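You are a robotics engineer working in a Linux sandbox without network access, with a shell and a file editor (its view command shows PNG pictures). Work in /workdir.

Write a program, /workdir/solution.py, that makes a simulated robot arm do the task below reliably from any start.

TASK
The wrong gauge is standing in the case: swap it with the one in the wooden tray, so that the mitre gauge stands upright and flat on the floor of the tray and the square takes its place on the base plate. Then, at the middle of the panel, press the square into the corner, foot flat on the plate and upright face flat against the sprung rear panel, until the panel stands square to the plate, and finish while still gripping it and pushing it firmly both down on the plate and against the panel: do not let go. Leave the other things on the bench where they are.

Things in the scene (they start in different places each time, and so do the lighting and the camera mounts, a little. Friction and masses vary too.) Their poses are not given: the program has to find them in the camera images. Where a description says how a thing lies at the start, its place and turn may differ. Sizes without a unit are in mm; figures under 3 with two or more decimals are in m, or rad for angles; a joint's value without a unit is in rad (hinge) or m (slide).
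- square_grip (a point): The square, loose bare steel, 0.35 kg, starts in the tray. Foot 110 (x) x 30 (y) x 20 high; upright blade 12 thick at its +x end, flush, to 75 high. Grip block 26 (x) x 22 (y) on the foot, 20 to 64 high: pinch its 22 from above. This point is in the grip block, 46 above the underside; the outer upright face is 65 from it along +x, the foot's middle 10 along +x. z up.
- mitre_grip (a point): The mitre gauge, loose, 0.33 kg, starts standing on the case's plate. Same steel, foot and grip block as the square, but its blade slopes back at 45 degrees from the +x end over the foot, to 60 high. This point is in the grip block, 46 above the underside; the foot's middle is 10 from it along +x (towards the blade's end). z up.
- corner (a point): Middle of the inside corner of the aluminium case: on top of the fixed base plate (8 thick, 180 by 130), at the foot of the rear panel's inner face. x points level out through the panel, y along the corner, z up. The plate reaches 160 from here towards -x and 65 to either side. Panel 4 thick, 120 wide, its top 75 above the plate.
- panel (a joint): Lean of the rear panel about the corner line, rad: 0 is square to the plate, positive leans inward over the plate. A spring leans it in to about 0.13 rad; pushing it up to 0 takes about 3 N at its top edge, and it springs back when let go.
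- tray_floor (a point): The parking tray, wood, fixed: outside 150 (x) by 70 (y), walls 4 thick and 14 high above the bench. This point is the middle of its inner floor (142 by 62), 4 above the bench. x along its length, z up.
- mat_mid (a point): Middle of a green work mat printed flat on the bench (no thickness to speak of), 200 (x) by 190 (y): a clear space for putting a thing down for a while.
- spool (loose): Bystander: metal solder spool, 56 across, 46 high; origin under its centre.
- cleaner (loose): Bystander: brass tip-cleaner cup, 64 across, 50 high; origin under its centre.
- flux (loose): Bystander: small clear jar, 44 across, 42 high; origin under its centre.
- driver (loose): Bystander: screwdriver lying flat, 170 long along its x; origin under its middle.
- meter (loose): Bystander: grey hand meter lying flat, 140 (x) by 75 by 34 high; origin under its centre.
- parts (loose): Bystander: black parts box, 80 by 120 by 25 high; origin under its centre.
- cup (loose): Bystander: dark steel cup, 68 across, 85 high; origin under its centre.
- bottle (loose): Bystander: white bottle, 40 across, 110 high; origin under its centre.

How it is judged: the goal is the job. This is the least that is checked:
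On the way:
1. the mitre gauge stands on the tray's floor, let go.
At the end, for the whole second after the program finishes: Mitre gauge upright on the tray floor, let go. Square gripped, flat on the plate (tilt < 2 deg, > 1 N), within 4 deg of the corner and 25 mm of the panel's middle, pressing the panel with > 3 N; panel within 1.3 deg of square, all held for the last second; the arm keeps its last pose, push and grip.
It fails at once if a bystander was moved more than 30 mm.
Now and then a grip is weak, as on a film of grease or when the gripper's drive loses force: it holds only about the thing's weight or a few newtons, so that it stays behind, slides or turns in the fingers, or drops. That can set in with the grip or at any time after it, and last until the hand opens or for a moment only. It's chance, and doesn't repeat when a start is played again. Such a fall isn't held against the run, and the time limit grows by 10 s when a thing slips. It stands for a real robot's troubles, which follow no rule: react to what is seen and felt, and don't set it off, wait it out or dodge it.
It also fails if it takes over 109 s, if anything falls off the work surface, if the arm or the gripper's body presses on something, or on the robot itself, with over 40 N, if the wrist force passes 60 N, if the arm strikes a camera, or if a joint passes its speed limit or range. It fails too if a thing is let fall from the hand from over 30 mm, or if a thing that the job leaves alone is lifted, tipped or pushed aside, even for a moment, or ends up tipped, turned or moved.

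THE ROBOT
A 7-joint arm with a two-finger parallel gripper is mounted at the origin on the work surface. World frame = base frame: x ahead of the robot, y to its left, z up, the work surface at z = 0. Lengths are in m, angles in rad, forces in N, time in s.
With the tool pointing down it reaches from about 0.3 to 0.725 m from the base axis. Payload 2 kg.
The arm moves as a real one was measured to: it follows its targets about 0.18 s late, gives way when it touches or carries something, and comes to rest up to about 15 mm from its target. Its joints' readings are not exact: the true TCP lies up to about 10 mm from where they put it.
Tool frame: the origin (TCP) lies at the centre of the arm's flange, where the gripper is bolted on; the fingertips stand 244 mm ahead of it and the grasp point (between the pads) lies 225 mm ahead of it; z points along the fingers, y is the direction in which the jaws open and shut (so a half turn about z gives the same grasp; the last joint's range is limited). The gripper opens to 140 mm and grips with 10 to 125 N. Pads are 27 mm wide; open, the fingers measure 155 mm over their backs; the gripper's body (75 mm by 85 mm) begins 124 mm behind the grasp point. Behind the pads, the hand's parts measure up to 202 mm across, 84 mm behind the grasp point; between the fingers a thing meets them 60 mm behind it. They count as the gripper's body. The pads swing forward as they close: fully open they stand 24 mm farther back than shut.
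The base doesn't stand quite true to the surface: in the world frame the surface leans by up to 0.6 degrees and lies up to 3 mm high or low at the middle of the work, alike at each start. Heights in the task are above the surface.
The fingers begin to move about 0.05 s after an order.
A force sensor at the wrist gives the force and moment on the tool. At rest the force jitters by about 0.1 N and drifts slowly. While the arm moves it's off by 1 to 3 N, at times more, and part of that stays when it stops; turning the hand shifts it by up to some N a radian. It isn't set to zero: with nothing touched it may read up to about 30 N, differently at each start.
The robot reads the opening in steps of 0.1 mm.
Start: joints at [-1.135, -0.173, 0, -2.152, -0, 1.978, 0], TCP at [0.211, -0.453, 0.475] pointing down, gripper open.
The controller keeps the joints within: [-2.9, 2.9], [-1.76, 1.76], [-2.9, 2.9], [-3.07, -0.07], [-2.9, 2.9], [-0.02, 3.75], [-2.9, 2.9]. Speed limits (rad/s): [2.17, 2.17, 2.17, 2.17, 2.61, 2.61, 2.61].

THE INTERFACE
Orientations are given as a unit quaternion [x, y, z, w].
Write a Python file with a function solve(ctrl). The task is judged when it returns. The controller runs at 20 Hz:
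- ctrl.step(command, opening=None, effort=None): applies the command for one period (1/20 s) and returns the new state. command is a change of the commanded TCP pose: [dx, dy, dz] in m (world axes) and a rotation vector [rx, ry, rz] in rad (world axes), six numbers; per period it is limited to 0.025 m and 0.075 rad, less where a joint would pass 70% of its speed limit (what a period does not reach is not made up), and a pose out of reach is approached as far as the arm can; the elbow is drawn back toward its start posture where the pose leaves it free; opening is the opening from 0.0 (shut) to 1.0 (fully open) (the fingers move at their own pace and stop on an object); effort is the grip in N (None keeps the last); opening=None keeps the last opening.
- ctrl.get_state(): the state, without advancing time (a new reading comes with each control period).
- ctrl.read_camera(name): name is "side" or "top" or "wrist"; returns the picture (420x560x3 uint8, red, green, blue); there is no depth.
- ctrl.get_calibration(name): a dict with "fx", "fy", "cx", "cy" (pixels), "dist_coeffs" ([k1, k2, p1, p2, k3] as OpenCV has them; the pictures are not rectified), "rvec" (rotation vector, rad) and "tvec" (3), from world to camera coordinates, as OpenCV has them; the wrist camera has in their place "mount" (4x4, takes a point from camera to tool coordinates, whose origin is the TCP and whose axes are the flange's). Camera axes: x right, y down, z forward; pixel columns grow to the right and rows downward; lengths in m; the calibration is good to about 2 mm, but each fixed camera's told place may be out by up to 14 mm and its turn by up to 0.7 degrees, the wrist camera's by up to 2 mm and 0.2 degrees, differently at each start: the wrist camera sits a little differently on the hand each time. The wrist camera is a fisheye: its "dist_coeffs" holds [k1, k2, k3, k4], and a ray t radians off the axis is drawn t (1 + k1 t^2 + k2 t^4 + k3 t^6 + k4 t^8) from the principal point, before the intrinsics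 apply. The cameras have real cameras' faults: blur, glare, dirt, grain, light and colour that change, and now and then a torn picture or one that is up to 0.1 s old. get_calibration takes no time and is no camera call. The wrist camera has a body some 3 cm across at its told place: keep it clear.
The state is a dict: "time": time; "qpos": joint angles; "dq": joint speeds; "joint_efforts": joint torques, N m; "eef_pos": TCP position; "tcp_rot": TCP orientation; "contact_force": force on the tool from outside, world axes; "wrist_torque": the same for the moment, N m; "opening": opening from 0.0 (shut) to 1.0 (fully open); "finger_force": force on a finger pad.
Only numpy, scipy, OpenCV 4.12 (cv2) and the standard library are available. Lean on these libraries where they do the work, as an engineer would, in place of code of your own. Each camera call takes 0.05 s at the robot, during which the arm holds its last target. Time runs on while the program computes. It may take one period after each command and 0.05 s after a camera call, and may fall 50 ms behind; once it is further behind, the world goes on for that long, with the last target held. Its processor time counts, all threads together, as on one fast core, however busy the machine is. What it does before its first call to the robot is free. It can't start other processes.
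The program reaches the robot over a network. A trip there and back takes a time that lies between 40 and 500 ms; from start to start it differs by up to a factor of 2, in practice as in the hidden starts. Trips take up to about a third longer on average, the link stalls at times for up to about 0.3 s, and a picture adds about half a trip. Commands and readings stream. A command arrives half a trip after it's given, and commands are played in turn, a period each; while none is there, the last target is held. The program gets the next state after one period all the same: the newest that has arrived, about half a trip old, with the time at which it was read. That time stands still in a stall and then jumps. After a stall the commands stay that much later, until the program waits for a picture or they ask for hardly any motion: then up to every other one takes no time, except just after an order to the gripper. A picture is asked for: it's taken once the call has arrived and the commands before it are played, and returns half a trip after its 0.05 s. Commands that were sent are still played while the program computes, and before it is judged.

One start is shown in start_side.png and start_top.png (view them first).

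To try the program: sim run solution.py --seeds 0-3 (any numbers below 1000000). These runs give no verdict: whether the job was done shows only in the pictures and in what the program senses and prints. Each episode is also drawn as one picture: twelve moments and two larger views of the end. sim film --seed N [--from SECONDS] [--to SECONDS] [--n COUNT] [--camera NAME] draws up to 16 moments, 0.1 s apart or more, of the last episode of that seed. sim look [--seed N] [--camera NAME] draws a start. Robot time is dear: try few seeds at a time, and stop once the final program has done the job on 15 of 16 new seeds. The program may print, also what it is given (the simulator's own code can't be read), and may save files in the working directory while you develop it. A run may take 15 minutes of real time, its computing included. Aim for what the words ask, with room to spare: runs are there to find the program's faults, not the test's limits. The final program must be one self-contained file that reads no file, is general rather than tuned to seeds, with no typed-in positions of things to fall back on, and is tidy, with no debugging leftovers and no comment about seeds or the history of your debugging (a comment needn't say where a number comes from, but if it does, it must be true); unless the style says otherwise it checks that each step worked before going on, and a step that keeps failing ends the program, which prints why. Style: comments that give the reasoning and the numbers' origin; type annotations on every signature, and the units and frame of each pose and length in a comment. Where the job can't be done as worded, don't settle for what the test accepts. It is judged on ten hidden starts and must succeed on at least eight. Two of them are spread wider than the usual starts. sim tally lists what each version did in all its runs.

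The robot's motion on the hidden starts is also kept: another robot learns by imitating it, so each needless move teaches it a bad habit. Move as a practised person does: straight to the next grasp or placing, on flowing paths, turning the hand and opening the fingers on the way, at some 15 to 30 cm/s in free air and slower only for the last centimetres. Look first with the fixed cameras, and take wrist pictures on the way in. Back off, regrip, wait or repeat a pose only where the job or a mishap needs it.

View /workdir/start_side.png

View /workdir/start_top.png

```bash
cd /workdir; ls -la; sim --help; sim run --help; sim look --help; sim film --help; nproc; python -V
```

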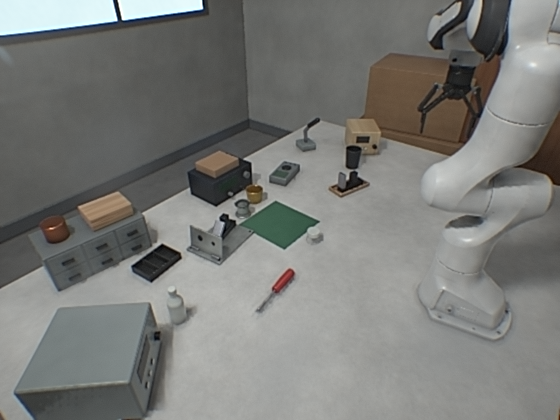

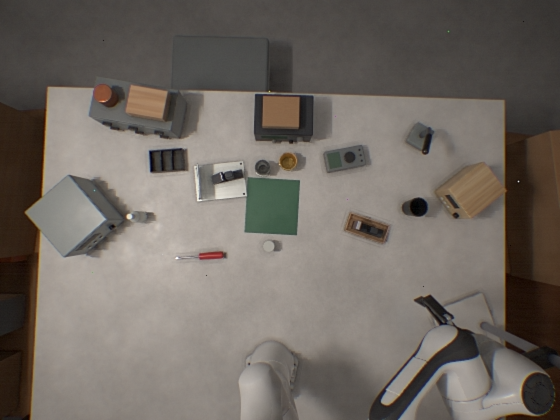

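```text
total 536
drwxr-xr-x  3 agent agent   4096 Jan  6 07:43 .
drwxr-xr-x 23 root  root    4096 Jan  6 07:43 ..
drwxr-xr-x  2 agent agent   4096 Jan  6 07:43 pics
-rw-r--r--  1 agent agent 277296 Jan  1  1970 start_side.png
-rw-r--r--  1 agent agent 255124 Jan  1  1970 start_top.png
usage: sim [-h] {run,look,film,tally} ...

positional arguments:
  {run,look,film,tally}

options:
  -h, --help            show this help message and exit
usage: sim run [-h] [--seeds SEEDS] [--film] program

positional arguments:
  program

options:
  -h, --help     show this help message and exit
  --seeds SEEDS
  --film
usage: sim look [-h] [--seed SEED] [--camera CAMERA]

options:
  -h, --help       show this help message and exit
  --seed SEED
  --camera CAMERA
usage: sim film [-h] [--seed SEED] [--from START] [--to STOP] [--n N]
                [--camera CAMERA]

options:
  -h, --help       show this help message and exit
  --seed SEED
  --from START
  --to STOP
  --n N
  --camera CAMERA
4
Python 3.13.15
```

```bash
cd /workdir; ls pics; for s in 0 1 2; do sim look --seed $s; done; sim look --seed 0 --camera wrist; sim look --seed 0 --camera top; ls -la pics; sim tally; python -c "import scipy,cv2,numpy;print(scipy.__version__,cv2.__version__,numpy.__version__)"; pip list 2>/dev/null
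```

```text
picture: /workdir/pics/look_1.png
picture: /workdir/pics/look_2.png
picture: /workdir/pics/look_3.png
picture: /workdir/pics/look_4.png
picture: /workdir/pics/look_5.png
total 1288
drwxr-xr-x 2 agent agent   4096 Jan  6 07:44 .
drwxr-xr-x 3 agent agent   4096 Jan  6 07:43 ..
-rw-r--r-- 1 agent agent 279096 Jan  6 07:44 look_1.png
-rw-r--r-- 1 agent agent 281832 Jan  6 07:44 look_2.png
-rw-r--r-- 1 agent agent 287733 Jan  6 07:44 look_3.png
-rw-r--r-- 1 agent agent 222434 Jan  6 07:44 look_4.png
-rw-r--r-- 1 agent agent 228053 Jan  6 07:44 look_5.png
no runs yet
1.16.1 4.12.0 2.3.5
```

View /workdir/pics/look_4.png

View /workdir/pics/look_5.png

View /workdir/pics/look_2.png

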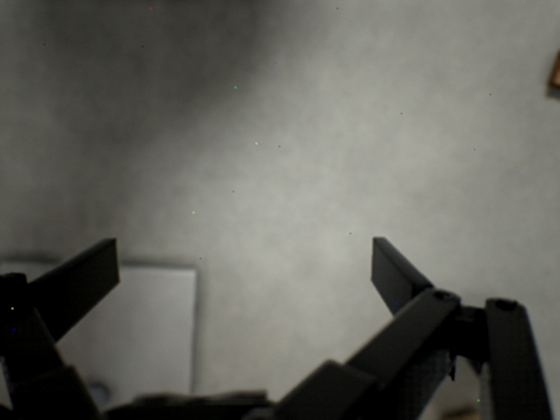

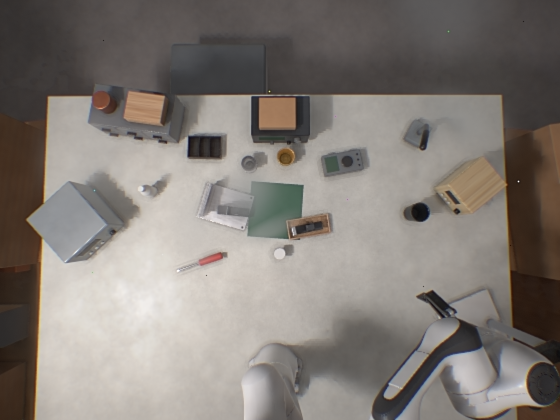

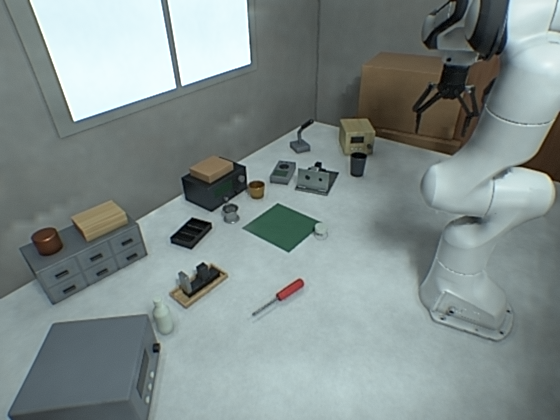

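```bash
cd /workdir; mkdir -p looks; for s in $(seq 0 23); do for c in top side; do p=$(sim look --seed $s --camera $c | awk '{print $2}'); mv $p looks/${c}_$s.png; done; done; python - <<'E'
import cv2,numpy as np
for k in range(2):
    ims=[cv2.resize(cv2.imread(f'looks/top_{s}.png')[110:300,120:440],None,fx=2,fy=2,interpolation=cv2.INTER_CUBIC) for s in range(12*k,12*k+12)]
    cv2.imwrite(f'm{k}.png',np.vstack([np.hstack(ims[i:i+3]) for i in range(0,12,3)]))
E
```

View /workdir/m0.png

View /workdir/m1.png

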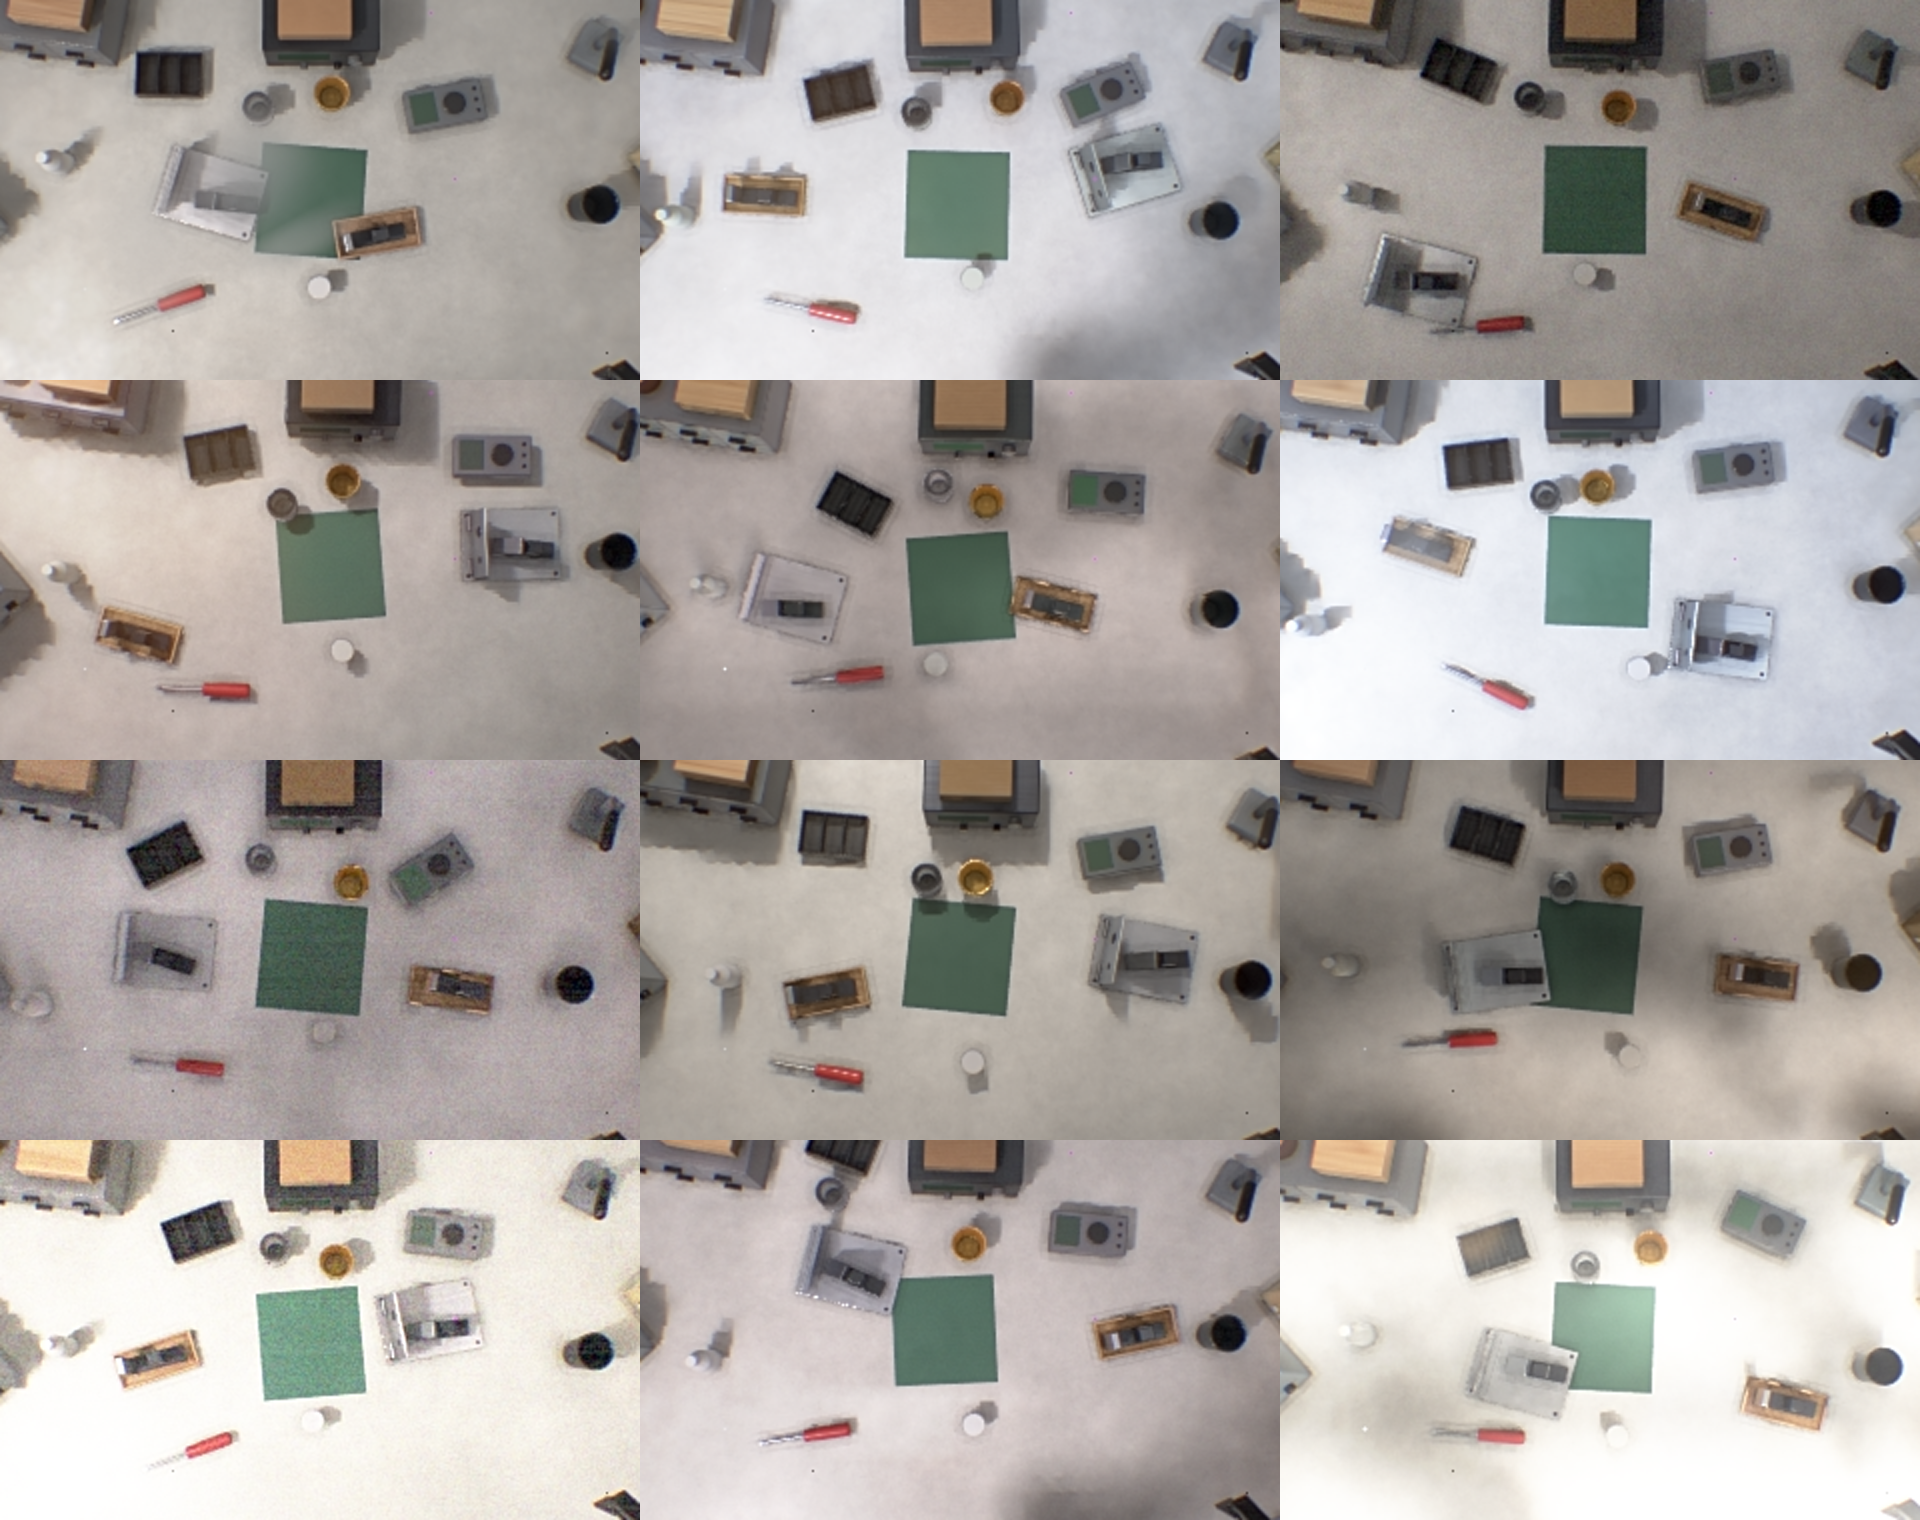

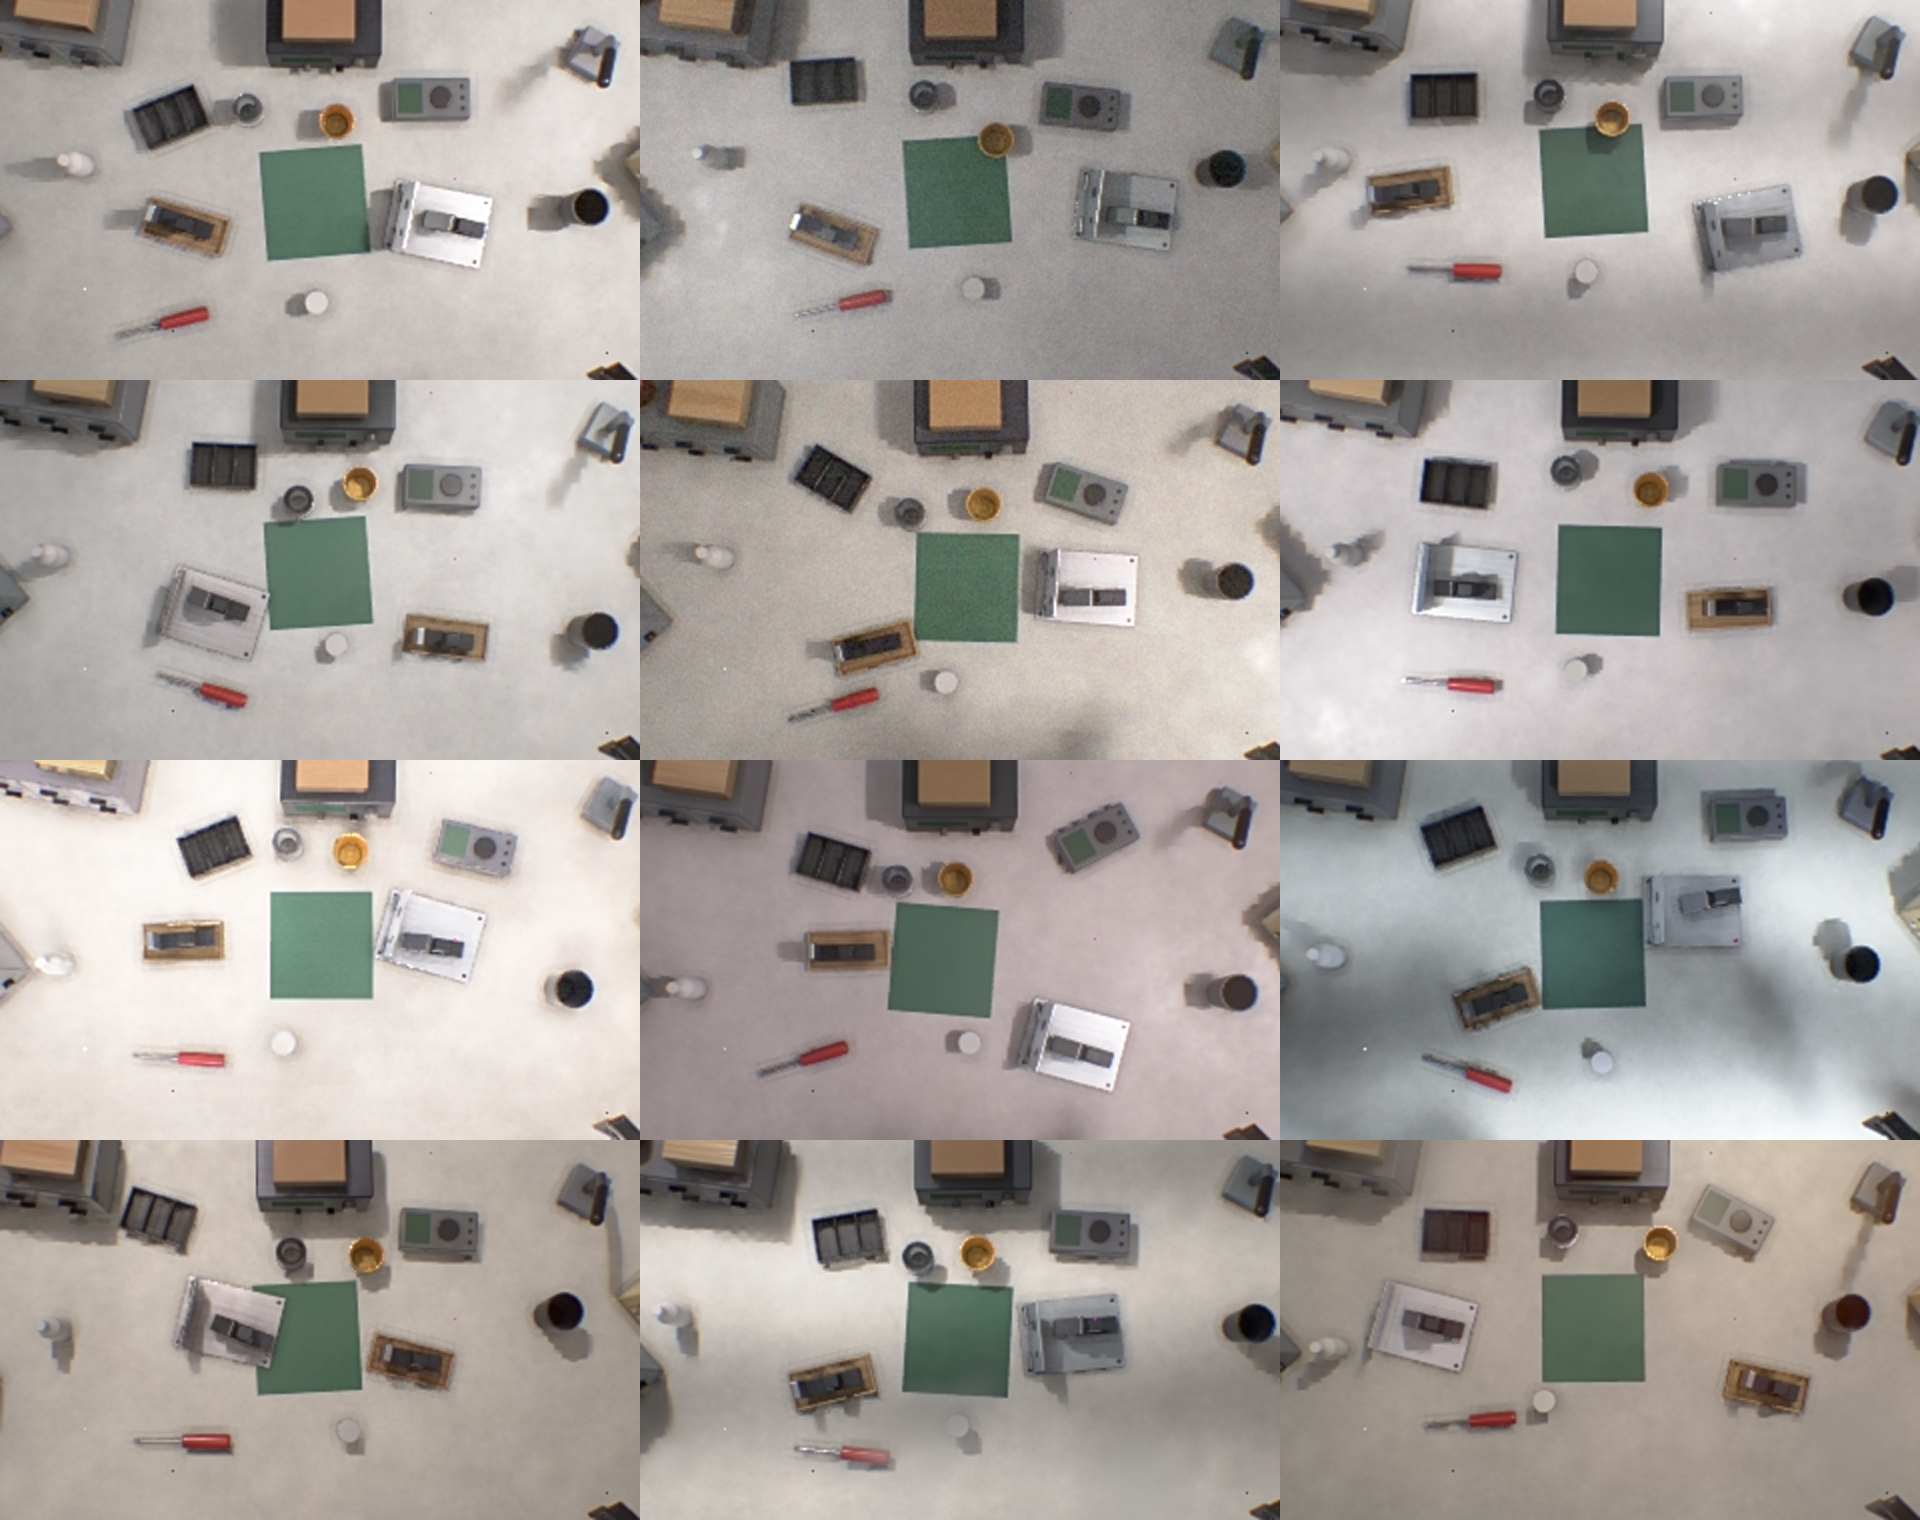

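```bash
cd /workdir; mkdir -p data; cat > probe.py <<'E'
import pickle, time, os, glob
def solve(ctrl):
    s=ctrl.get_state(); print(s)
    cal={n:ctrl.get_calibration(n) for n in ('top','side','wrist')}
    print(cal)
    im={n:ctrl.read_camera(n) for n in ('top','side','wrist')}
    print(ctrl.get_state()['time'])
    pickle.dump((s,cal,im),open('data/probe_%d.pkl'%time.time_ns(),'wb'))
E
time sim run probe.py --seeds 0-1; ls data pics
```

```text
seed 0: ran (2.24 s)
  peaks (forces smoothed over 0.04 s; joint_speed as a share of its limit): {'wrist_N': 0.1, 'joint_speed': 0.0}
  printed:
    {'time': 0.0, 'qpos': array([-1.13501196e+00, -1.74350083e-01,  4.27365356e-05, -2.15073091e+00,
            6.14255106e-08,  1.97805979e+00,  2.22459022e-05]), 'dq': array([-1.82065699e-03, -6.24873202e-04, -1.52202822e-03, -1.37685029e-06,
            9.98095927e-04,  3.45268051e-03, -2.99832674e-04]), 'joint_efforts': array([  0.02713005, -25.40836728,  -0.13457401,  23.62939997,
             0.66021724,   2.4908473 ,   0.1376406 ]), 'eef_pos': array([ 0.21108527, -0.45326979,  0.47599976]), 'tcp_rot': array([ 8.43249240e-01, -5.37522106e-01,  7.05923199e-04,  4.54324917e-04]), 'contact_force': array([  5.76913935,  11.1547955 , -18.68852455]), 'wrist_torque': array([ 0.33630676, -0.00830858,  0.09757102]), 'finger_force': 0.0, 'opening': 1.0}
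    {'top': {'fx': 342.83375, 'fy': 342.37875, 'cx': 279.4825, 'cy': 208.345, 'dist_coeffs': array([-0.05131,  0.06301, -0.00028,  0.00131, -0.0217 ]), 'rvec': array([ 2.17869873, -2.20686621,  0.0762742 ]), 'tvec': array([-0.00822216,  0.55600102,  1.2097351 ])}, 'side': {'fx': 373.12333333333333, 'fy': 373.12333333333333, 'cx': 279.5, 'cy': 209.5, 'dist_coeffs': array([-0.05,  0.06,  0.  ,  0.  ,  0.  ]), 'rvec': array([ 0.84732094, -2.40733575,  1.27440066]), 'tvec': array([0.4220101 , 0.24556288, 0.94986884])}, 'wrist': {'fx': 370.475, 'fy': 371.40833333333336, 'cx': 279.5, 'cy': 209.5, 'dist_coeffs': array([ 0.36997,  1.08953, -2.08584,  0.91086]), 'mount': array([[-6.08942411e-04,  9.77422304e-01,  2.11294272e-01,
            -6.88136913e-02],
           [-9.99999749e-01, -6.71558104e-04,  2.24585408e-04,
            -2.00638084e-02],
           [ 3.61411167e-04, -2.11294082e-01,  9.77422468e-01,
             2.03176255e-02],
           [ 0.00000000e+00,  0.00000000e+00,  0.00000000e+00,
             1.00000000e+00]])}}
    0.8583
seed 1: ran (2.32 s)
  peaks (forces smoothed over 0.04 s; joint_speed as a share of its limit): {'wrist_N': 0.1, 'joint_speed': 0.0}
  printed:
    {'time': 0.0, 'qpos': array([-1.13499762e+00, -1.74336945e-01,  2.27448724e-05, -2.15074518e+00,
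            4.11093384e-06,  1.97809770e+00, -6.08860102e-06]), 'dq': array([-1.55416273e-03,  5.19268002e-05,  1.95490698e-03,  1.57519012e-03,
            1.22685640e-03,  2.06936725e-03,  2.22278155e-04]), 'joint_efforts': array([  0.02811575, -25.40103274,  -0.13104803,  23.63813092,
             0.66675075,   2.49366428,   0.13752576]), 'eef_pos': array([ 0.21108403, -0.45327403,  0.47598978]), 'tcp_rot': array([ 8.43254982e-01, -5.37513090e-01,  7.12278968e-04,  4.54131123e-04]), 'contact_force': array([  1.67950871, -10.58677158,  -4.81780934]), 'wrist_torque': array([ 0.02448632, -0.00185166,  0.00150902]), 'finger_force': 0.0, 'opening': 1.0}
    {'top': {'fx': 342.83375, 'fy': 342.37875, 'cx': 279.4825, 'cy': 208.345, 'dist_coeffs': array([-0.05131,  0.06301, -0.00028,  0.00131, -0.0217 ]), 'rvec': array([ 2.16140366, -2.20499695,  0.07774132]), 'tvec': array([0.01937316, 0.54181305, 1.22054941])}, 'side': {'fx': 373.12333333333333, 'fy': 373.12333333333333, 'cx': 279.5, 'cy': 209.5, 'dist_coeffs': array([-0.05,  0.06,  0.  ,  0.  ,  0.  ]), 'rvec': array([ 0.78842782, -2.41929264,  1.25939907]), 'tvec': array([0.43460385, 0.23048972, 0.97085798])}, 'wrist': {'fx': 370.475, 'fy': 371.40833333333336, 'cx': 279.5, 'cy': 209.5, 'dist_coeffs': array([ 0.36997,  1.08953, -2.08584,  0.91086]), 'mount': array([[-6.08942411e-04,  9.77422304e-01,  2.11294272e-01,
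            -6.88138077e-02],
           [-9.99999749e-01, -6.71558104e-04,  2.24585408e-04,
            -2.00633313e-02],
           [ 3.61411167e-04, -2.11294082e-01,  9.77422468e-01,
             2.03194136e-02],
           [ 0.00000000e+00,  0.00000000e+00,  0.00000000e+00,
             1.00000000e+00]])}}
    0.9083
2 run
data:
probe_1799221608028852539.pkl
probe_1799221608283294358.pkl

pics:
look_1.png
look_2.png
look_3.png
look_4.png
look_5.png

real	0m3.459s
user	0m0.030s
sys	0m0.004s
```

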